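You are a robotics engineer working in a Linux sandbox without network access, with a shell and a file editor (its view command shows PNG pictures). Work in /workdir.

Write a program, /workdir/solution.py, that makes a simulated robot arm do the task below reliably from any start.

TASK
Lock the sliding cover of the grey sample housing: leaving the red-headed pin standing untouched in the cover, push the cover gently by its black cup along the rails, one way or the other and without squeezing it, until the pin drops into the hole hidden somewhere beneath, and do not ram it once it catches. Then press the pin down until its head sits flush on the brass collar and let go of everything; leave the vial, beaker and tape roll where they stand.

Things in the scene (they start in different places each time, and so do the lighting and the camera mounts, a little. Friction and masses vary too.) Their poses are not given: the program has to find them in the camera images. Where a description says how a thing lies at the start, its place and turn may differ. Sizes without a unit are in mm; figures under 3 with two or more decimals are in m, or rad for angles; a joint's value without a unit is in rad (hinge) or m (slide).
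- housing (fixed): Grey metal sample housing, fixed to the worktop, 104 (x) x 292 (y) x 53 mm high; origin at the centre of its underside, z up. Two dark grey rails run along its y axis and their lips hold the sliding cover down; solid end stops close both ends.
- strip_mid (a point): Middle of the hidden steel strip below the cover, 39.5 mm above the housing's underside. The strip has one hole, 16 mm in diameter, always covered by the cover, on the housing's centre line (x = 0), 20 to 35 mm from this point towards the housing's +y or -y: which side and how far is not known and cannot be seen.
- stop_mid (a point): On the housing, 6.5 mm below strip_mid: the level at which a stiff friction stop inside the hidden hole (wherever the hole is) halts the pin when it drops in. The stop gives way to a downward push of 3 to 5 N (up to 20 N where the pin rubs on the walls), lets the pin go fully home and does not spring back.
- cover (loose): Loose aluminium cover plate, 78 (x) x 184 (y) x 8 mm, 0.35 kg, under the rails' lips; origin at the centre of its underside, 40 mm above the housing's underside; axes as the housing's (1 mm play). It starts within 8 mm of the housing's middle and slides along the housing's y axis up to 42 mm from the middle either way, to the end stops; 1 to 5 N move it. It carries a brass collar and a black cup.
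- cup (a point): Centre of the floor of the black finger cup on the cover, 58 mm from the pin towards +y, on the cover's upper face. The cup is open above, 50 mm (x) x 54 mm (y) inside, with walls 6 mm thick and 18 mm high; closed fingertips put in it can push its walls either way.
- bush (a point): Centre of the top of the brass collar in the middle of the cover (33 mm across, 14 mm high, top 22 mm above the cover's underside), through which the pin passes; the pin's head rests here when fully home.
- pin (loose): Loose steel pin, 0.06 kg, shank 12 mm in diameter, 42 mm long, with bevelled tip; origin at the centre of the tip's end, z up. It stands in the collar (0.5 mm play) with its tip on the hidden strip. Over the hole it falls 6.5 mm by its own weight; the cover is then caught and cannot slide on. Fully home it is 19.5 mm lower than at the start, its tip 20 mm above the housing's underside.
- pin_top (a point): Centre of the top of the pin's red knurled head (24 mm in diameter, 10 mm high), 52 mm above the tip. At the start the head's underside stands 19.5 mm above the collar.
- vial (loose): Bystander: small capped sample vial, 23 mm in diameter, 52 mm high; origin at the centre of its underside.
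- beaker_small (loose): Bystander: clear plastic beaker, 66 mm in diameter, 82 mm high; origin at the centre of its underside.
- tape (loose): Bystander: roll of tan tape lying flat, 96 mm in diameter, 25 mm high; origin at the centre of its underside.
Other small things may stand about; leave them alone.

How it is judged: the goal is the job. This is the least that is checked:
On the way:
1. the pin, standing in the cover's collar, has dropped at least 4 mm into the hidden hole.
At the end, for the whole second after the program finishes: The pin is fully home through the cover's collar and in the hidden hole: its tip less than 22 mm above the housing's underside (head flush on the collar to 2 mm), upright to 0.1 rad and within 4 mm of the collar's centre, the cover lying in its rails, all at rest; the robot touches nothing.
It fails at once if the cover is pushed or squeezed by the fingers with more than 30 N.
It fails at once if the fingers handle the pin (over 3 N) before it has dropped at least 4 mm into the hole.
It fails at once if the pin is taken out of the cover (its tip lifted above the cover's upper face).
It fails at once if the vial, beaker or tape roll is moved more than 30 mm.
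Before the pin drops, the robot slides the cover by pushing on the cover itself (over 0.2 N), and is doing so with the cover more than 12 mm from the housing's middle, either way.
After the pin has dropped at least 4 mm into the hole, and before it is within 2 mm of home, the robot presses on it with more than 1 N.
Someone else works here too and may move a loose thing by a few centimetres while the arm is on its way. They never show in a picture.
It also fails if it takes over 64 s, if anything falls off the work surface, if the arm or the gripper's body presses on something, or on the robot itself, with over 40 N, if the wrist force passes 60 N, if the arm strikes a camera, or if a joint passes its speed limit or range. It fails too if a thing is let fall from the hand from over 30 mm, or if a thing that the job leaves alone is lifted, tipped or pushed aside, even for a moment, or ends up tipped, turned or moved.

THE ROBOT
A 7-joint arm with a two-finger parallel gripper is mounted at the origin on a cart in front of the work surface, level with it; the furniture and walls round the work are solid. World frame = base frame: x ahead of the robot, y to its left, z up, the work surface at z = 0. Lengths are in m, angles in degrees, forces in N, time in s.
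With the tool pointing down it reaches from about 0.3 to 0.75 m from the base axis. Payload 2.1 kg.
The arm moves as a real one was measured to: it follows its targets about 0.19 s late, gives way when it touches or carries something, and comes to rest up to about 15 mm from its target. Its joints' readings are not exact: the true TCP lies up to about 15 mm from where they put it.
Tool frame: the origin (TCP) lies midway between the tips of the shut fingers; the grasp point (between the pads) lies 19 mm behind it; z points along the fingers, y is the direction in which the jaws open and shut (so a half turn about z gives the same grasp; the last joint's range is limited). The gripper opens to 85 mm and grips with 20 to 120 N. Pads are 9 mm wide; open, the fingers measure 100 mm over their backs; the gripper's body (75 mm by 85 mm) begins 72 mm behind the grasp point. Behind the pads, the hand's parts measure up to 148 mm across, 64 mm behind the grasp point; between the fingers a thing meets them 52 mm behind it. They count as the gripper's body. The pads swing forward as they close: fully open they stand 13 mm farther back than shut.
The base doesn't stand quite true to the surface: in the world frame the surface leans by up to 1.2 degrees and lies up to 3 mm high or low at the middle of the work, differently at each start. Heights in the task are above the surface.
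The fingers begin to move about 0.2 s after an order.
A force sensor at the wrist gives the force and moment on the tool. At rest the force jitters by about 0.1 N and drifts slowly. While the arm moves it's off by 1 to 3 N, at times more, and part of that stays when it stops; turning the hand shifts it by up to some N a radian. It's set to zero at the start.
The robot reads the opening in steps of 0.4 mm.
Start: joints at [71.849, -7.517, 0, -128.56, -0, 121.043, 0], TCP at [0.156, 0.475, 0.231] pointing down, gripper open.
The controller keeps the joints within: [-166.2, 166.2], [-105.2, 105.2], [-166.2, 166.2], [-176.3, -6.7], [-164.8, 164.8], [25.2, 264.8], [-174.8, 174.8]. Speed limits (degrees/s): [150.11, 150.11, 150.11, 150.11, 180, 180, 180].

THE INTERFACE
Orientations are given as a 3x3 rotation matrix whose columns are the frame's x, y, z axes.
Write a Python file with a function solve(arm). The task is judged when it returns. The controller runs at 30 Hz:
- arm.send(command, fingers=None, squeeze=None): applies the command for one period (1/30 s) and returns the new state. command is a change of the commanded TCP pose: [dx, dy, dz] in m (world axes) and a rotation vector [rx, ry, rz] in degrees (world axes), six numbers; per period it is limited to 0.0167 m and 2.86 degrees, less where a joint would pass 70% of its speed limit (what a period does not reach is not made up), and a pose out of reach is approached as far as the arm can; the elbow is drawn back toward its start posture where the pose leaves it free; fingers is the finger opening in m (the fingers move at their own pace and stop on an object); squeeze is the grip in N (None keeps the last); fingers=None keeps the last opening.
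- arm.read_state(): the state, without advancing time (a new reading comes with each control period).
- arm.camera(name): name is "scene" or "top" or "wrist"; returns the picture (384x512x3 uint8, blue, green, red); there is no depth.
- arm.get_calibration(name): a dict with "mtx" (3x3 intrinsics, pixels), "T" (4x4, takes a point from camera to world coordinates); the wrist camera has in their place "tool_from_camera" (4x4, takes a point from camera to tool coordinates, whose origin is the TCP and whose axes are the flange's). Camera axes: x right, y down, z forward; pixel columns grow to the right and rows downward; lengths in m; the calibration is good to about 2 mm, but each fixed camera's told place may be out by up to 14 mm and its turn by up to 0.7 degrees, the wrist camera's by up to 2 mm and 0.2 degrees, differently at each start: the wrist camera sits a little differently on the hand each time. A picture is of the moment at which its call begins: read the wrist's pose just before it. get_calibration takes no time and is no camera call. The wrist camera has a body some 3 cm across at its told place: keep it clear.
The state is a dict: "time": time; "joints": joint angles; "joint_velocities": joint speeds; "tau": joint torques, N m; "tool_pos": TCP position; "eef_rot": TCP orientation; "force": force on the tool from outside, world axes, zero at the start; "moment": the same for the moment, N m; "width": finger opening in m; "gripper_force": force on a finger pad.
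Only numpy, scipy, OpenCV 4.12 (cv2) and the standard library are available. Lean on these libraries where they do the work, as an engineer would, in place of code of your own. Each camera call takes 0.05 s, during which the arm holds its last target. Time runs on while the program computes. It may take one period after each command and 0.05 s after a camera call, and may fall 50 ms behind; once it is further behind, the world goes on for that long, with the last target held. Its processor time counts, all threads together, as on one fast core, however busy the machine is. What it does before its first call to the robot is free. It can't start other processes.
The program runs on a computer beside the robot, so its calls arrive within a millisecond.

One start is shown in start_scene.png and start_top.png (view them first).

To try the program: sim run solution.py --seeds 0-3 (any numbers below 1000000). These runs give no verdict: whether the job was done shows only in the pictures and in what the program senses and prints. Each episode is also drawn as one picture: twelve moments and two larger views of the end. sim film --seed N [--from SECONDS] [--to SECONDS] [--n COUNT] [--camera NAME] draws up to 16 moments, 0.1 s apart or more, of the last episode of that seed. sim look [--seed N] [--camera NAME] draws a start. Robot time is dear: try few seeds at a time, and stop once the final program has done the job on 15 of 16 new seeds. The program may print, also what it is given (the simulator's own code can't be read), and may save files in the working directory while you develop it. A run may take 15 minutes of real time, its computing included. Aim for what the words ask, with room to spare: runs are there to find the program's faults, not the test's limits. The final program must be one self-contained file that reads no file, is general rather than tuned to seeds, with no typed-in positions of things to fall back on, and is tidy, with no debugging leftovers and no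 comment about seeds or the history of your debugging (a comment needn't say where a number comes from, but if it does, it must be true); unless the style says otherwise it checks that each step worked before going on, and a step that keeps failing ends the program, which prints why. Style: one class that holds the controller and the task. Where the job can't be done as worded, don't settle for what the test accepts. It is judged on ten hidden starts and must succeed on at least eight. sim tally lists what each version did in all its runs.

View /workdir/start_scene.png

View /workdir/start_top.png

```bash
cd /workdir; ls -la; sim --help; sim run --help; sim look --help; nproc
```

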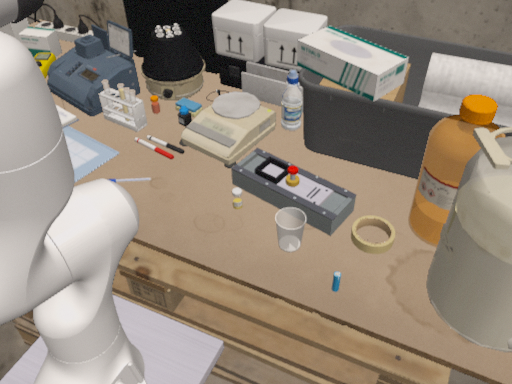

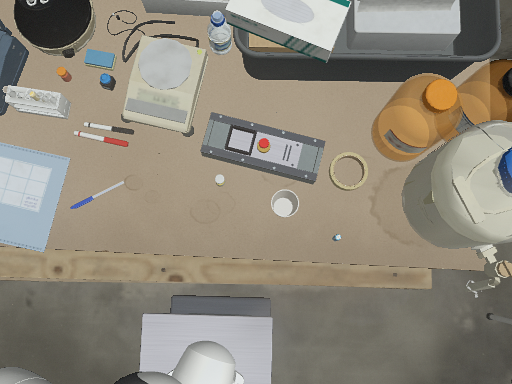

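```text
total 584
drwxr-xr-x  3 agent agent   4096 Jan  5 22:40 .
drwxr-xr-x 23 root  root    4096 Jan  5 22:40 ..
drwxr-xr-x  2 agent agent   4096 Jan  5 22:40 pics
-rw-r--r--  1 agent agent 308888 Jan  1  1970 start_scene.png
-rw-r--r--  1 agent agent 272544 Jan  1  1970 start_top.png
usage: sim [-h] {run,look,film,tally} ...

positional arguments:
  {run,look,film,tally}

options:
  -h, --help            show this help message and exit
usage: sim run [-h] [--seeds SEEDS] [--film] program

positional arguments:
  program

options:
  -h, --help     show this help message and exit
  --seeds SEEDS
  --film
usage: sim look [-h] [--seed SEED] [--camera CAMERA]

options:
  -h, --help       show this help message and exit
  --seed SEED
  --camera CAMERA
4
```

```bash
cd /workdir; for s in 1 2 3 4 5 6; do sim look --seed $s --camera top; done; sim look --seed 1 --camera wrist;  sim look --seed 1; ls pics; python3 -c "import cv2,scipy;print(cv2.__version__)"
```

```text
picture: /workdir/pics/look_1.png
picture: /workdir/pics/look_2.png
picture: /workdir/pics/look_3.png
picture: /workdir/pics/look_4.png
picture: /workdir/pics/look_5.png
picture: /workdir/pics/look_6.png
picture: /workdir/pics/look_7.png
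picture: /workdir/pics/look_8.png
look_1.png
look_2.png
look_3.png
look_4.png
look_5.png
look_6.png
look_7.png
look_8.png
4.12.0
```

```bash
cd /workdir; python3 -c "
import cv2,numpy as np
I=[cv2.imread(f'pics/look_{i}.png') for i in range(1,9)]
print([i.shape for i in I])
I=[cv2.resize(i,(512,384)) for i in I]+[np.zeros((384,512,3),np.uint8)]
cv2.imwrite('m.png',np.vstack([np.hstack(I[k:k+3]) for k in (0,3,6)]))"
```

View /workdir/m.png

```text
[(384, 512, 3), (384, 512, 3), (384, 512, 3), (384, 512, 3), (384, 512, 3), (384, 512, 3), (384, 512, 3), (384, 512, 3)]
```

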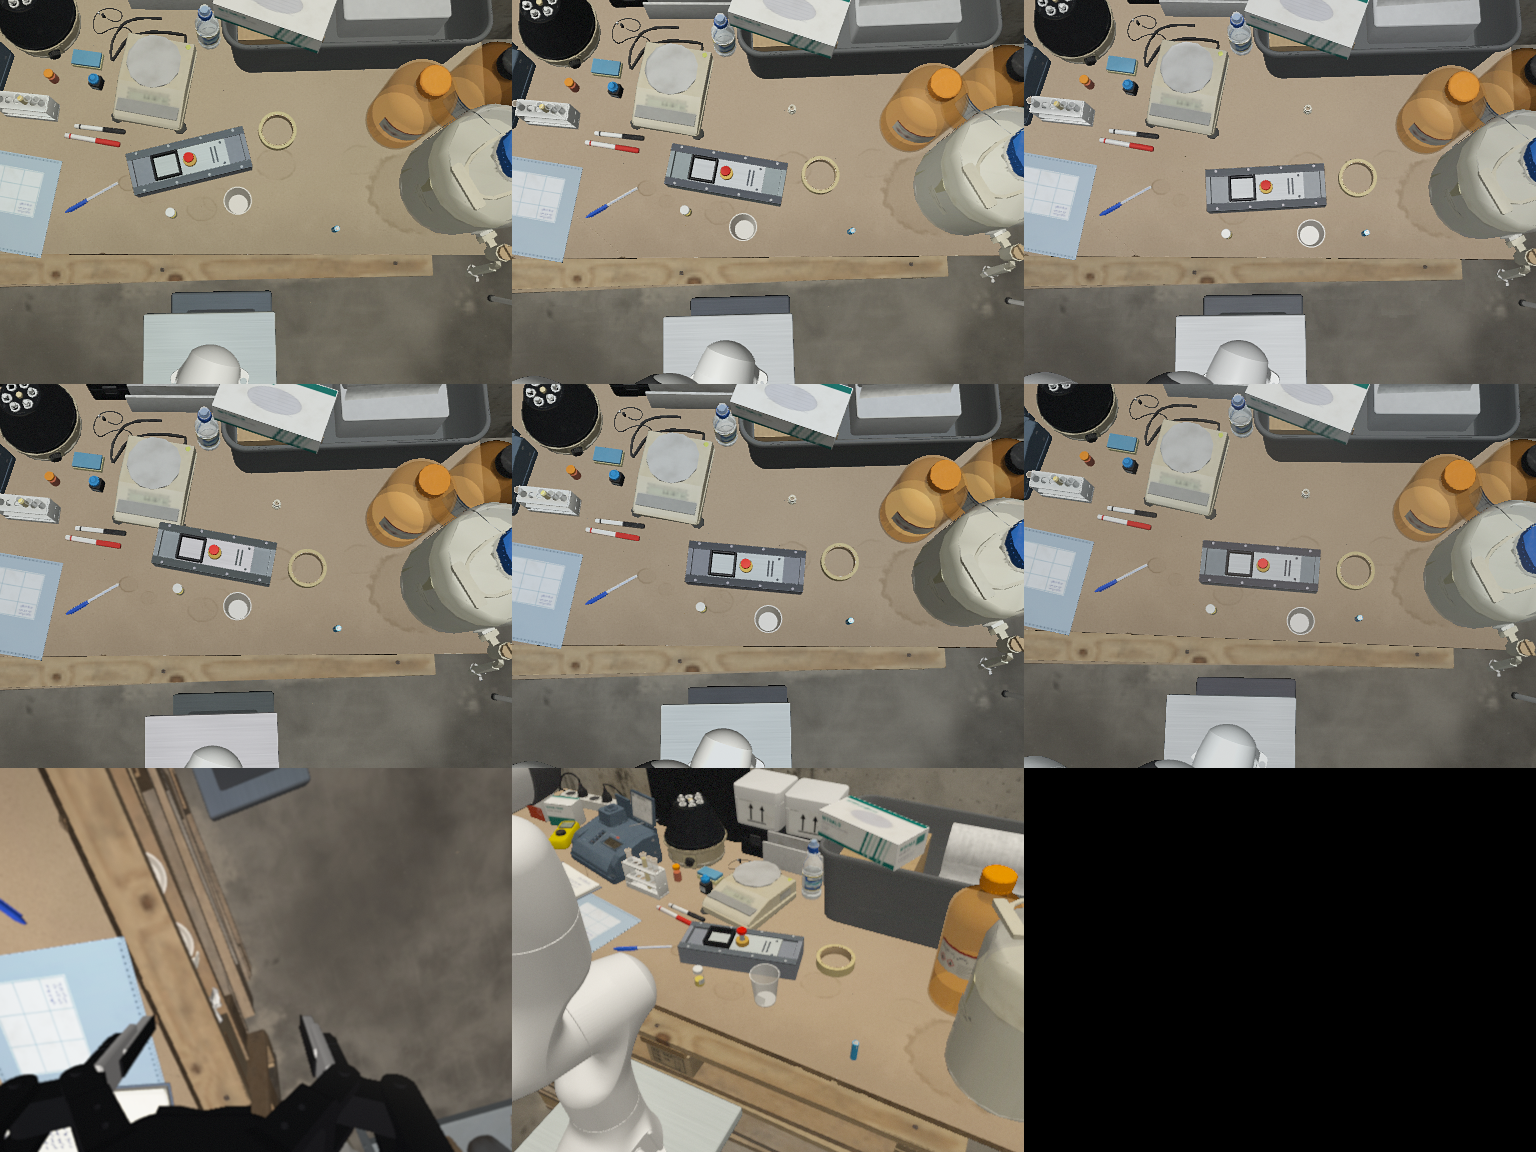

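```bash
cd /workdir; cat > p0.py <<'E'
import numpy as np
np.set_printoptions(precision=4,suppress=True)
def solve(arm):
    for n in ("scene","top","wrist"): print(n,arm.get_calibration(n))
    print(arm.read_state())
E
sim run p0.py --seeds 1
```

```text
seed 1: ran (1.3 s)
  peaks (forces smoothed over 0.04 s; joint_speed as a share of its limit): {'wrist_N': 0.04, 'joint_speed': 0.0}
  printed:
    scene {'mtx': array([[494.5497,   0.    , 268.7632],
           [  0.    , 494.5497, 192.9977],
           [  0.    ,   0.    ,   1.    ]]), 'T': array([[ 0.4332, -0.6188,  0.6553, -0.2524],
           [-0.9012, -0.2871,  0.3247, -0.4476],
           [-0.0128, -0.7312, -0.682 ,  0.8344],
           [ 0.    ,  0.    ,  0.    ,  1.    ]])}
    top {'mtx': array([[557.6228,   0.    , 251.5676],
           [  0.    , 557.6228, 191.4881],
           [  0.    ,   0.    ,   1.    ]]), 'T': array([[-0.0189, -0.9938,  0.1091,  0.2828],
           [-0.9998,  0.0187, -0.0025, -0.088 ],
           [ 0.0004, -0.1092, -0.994 ,  1.3768],
           [ 0.    ,  0.    ,  0.    ,  1.    ]])}
    wrist {'mtx': array([[294.5337,   0.    , 256.0487],
           [  0.    , 294.5337, 196.0527],
           [  0.    ,   0.    ,   1.    ]]), 'tool_from_camera': array([[ 0.0004,  0.957 ,  0.2902, -0.0818],
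           [-1.    ,  0.0002,  0.0008, -0.0154],
           [ 0.0007, -0.2902,  0.957 , -0.1721],
           [ 0.    ,  0.    ,  0.    ,  1.    ]])}
    {'time': 0.0, 'joints': array([  71.8489,   -7.5508,    0.    , -128.5224,    0.    ,  121.0453,
             -0.0001]), 'joint_velocities': array([-0.0455, -0.0008,  0.0536,  0.0657,  0.0418,  0.0166,  0.0207]), 'tau': array([ -0.4341, -26.0772,  -0.5902,  23.    ,   0.6964,   2.34  ,
            -0.0149]), 'tool_pos': array([0.1559, 0.4755, 0.2319]), 'eef_rot': array([[ 0.3115,  0.9502,  0.0004],
           [ 0.9502, -0.3115,  0.0012],
           [ 0.0013, -0.    , -1.    ]]), 'force': array([0., 0., 0.]), 'moment': array([ 0.0053, -0.0121,  0.0036]), 'gripper_force': 0.0, 'width': 0.08557000000000001}
1 run
```

```bash
cd /workdir; mkdir -p d; cat > p1.py <<'E'
import numpy as np, cv2, pickle, time
from scipy.spatial.transform import Rotation as Ro
np.set_printoptions(precision=4,suppress=True)
def solve(arm):
    c=arm.get_calibration("top"); K,T=c["mtx"],c["T"]; im=arm.camera("top")
    tag=int(abs(T[0,3])*1e5)
    shots=[("top",im,c,arm.read_state())]
    hsv=cv2.cvtColor(im,cv2.COLOR_BGR2HSV); g=cv2.cvtColor(im,cv2.COLOR_BGR2GRAY).astype(np.float32)
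    m=(((hsv[...,0]<7)|(hsv[...,0]>172))&(hsv[...,1]>140)&(hsv[...,2]>80)).astype(np.uint8)
    n,l,st,ce=cv2.connectedComponentsWithStats(m)
    def proj(P):
        q=(P-T[:3,3])@T[:3,:3]@K.T; return (q[:,:2]/q[:,2:]).astype(np.float32)
    def samp(P):
        u=proj(P); return cv2.remap(g,u[None,:,0],u[None,:,1],cv2.INTER_LINEAR)[0]
    t=np.linspace(-1,1,7)
    rim=np.array([(a*.028,.058+b*.03,.066) for s in t for a,b in((s,1),(s,-1),(1,s),(-1,s))])
    fl=np.array([(a*.015,.058+b*.015,.048) for a in t for b in t])
    best=[]
    for i in range(1,n):
        if st[i,4]<25: continue
        r=T[:3,:3]@np.linalg.solve(K,[*ce[i],1]); p=T[:3,3]+r*(.09-T[2,3])/r[2]; p[2]=0
        sc=[(samp(Ro.from_euler('z',y,degrees=True).apply(fl)+p).mean()-samp(Ro.from_euler('z',y,degrees=True).apply(rim)+p).mean(),y) for y in range(-180,180,3)]
        best.append((*max(sc),p,st[i,4]))
    best.sort(key=lambda b:-b[0]); print(best)
    _,yaw,p,_=best[0]
    H=Ro.from_euler('z',yaw,degrees=True).as_matrix()
    R=np.c_[H[:,1],H[:,0],-H[:,2]]
    s=arm.read_state(); cmd=[s["tool_pos"].copy(),s["eef_rot"].copy()]; log=[]
    def go(P,R,dur,wait=20):
        N=int(dur*30); d=P-cmd[0]; rv=Ro.from_matrix(R@cmd[1].T).as_rotvec(degrees=True)
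        u=np.linspace(0,1,N+1); w=np.diff(u*u*(3-2*u))
        for k in list(w)+[0]*wait:
            s=arm.send(np.r_[d*k,rv*k],0.0,20); cmd[0]=cmd[0]+d*k; log.append((cmd[0].copy(),s))
        cmd[1]=R
        print(round(s["time"],2),"err",(s["tool_pos"]-P)*1e3,Ro.from_matrix(s["eef_rot"]@R.T).as_rotvec(degrees=True),s["force"])
        shots.append(("wrist",arm.camera("wrist"),arm.get_calibration("wrist"),s))
    go(p+H@[0,.058,.23],R,3)
    go(p+H@[0,.058,.16],R,1)
    go(p+H@[0,.058,.11],R,1)
    go(p+H@[0,.0,.125],R,1.5)
    go(p+H@[0,.03,.125],R,3)
    go(p+H@[0,-.04,.125],R,3)
    shots.append(("scene",arm.camera("scene"),arm.get_calibration("scene"),arm.read_state()))
    pickle.dump((shots,log),open(f"d/e{tag}.pk","wb"))
E
sim run p1.py --seeds 1-2; ls d
```

```text
seed 1: ran (18.2 s)
  peaks (forces smoothed over 0.04 s; joint_speed as a share of its limit): {'wrist_N': 0.62, 'joint_speed': 0.25}
  printed:
    [(np.float32(156.3853), 15, array([0.5089, 0.0557, 0.    ]), np.int32(78)), (np.float32(27.175156), -39, array([0.5469, 0.2444, 0.    ]), np.int32(136))]
    3.72 err [-5.5839 -3.7724 -1.1189] [-1.0244 -0.0606 -0.3846] [ 0.6652  0.9187 -0.0706]
    5.43 err [-0.7098 -3.6548  0.7839] [-1.4336  0.4593 -0.3553] [0.7676 0.8723 0.117 ]
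    7.15 err [-0.6014 -3.0802  0.9432] [-1.3044  0.4903 -0.2961] [0.6782 1.0329 0.1872]
    9.37 err [ 1.6543 -1.9962 -7.3448] [-1.0346 -0.2836 -0.345 ] [0.6548 0.8683 0.1406]
    13.08 err [ 5.9168 -2.7566 -6.7279] [-0.7199 -0.3484  1.2328] [0.5842 0.9177 0.1749]
    16.8 err [-1.0449 -0.5842 -2.5138] [-0.8193 -0.7351 -0.4108] [0.5455 0.9352 0.0416]
seed 2: ran (18.2 s)
  peaks (forces smoothed over 0.04 s; joint_speed as a share of its limit): {'wrist_N': 0.66, 'joint_speed': 0.21}
  printed:
    [(np.float32(156.10005), -9, array([ 0.5069, -0.0045,  0.    ]), np.int32(74)), (np.float32(28.05957), -30, array([0.5696, 0.2346, 0.    ]), np.int32(127))]
    3.72 err [-4.9573 -2.8747 -1.1676] [-1.0447 -0.1207 -0.3743] [-0.009  -0.2617  0.2257]
    5.43 err [-0.8334 -3.3878  0.6795] [-1.3947  0.61   -0.3471] [-0.0047  0.1628  0.2292]
    7.15 err [-0.6617 -2.7374  0.9425] [-1.228   0.6194 -0.2891] [0.1811 0.0815 0.2898]
    9.37 err [ 8.0636 -1.1164 -5.1875] [-0.8287 -0.0177 -0.4618] [ 0.0719  0.1215 -0.1026]
    13.08 err [ 2.8239 -2.3795 -5.3602] [-0.5256 -0.0206  1.1446] [ 0.1884 -0.1555 -0.1702]
    16.8 err [ 7.6652 -0.0285 -5.2154] [-0.5773  0.1841 -0.5321] [-0.0358 -0.0015 -0.0343]
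seed 1 drawn, picture: /workdir/pics/film_3_1.png
seed 2 drawn, picture: /workdir/pics/film_3_2.png
2 run
e24833.pk
e28278.pk
```

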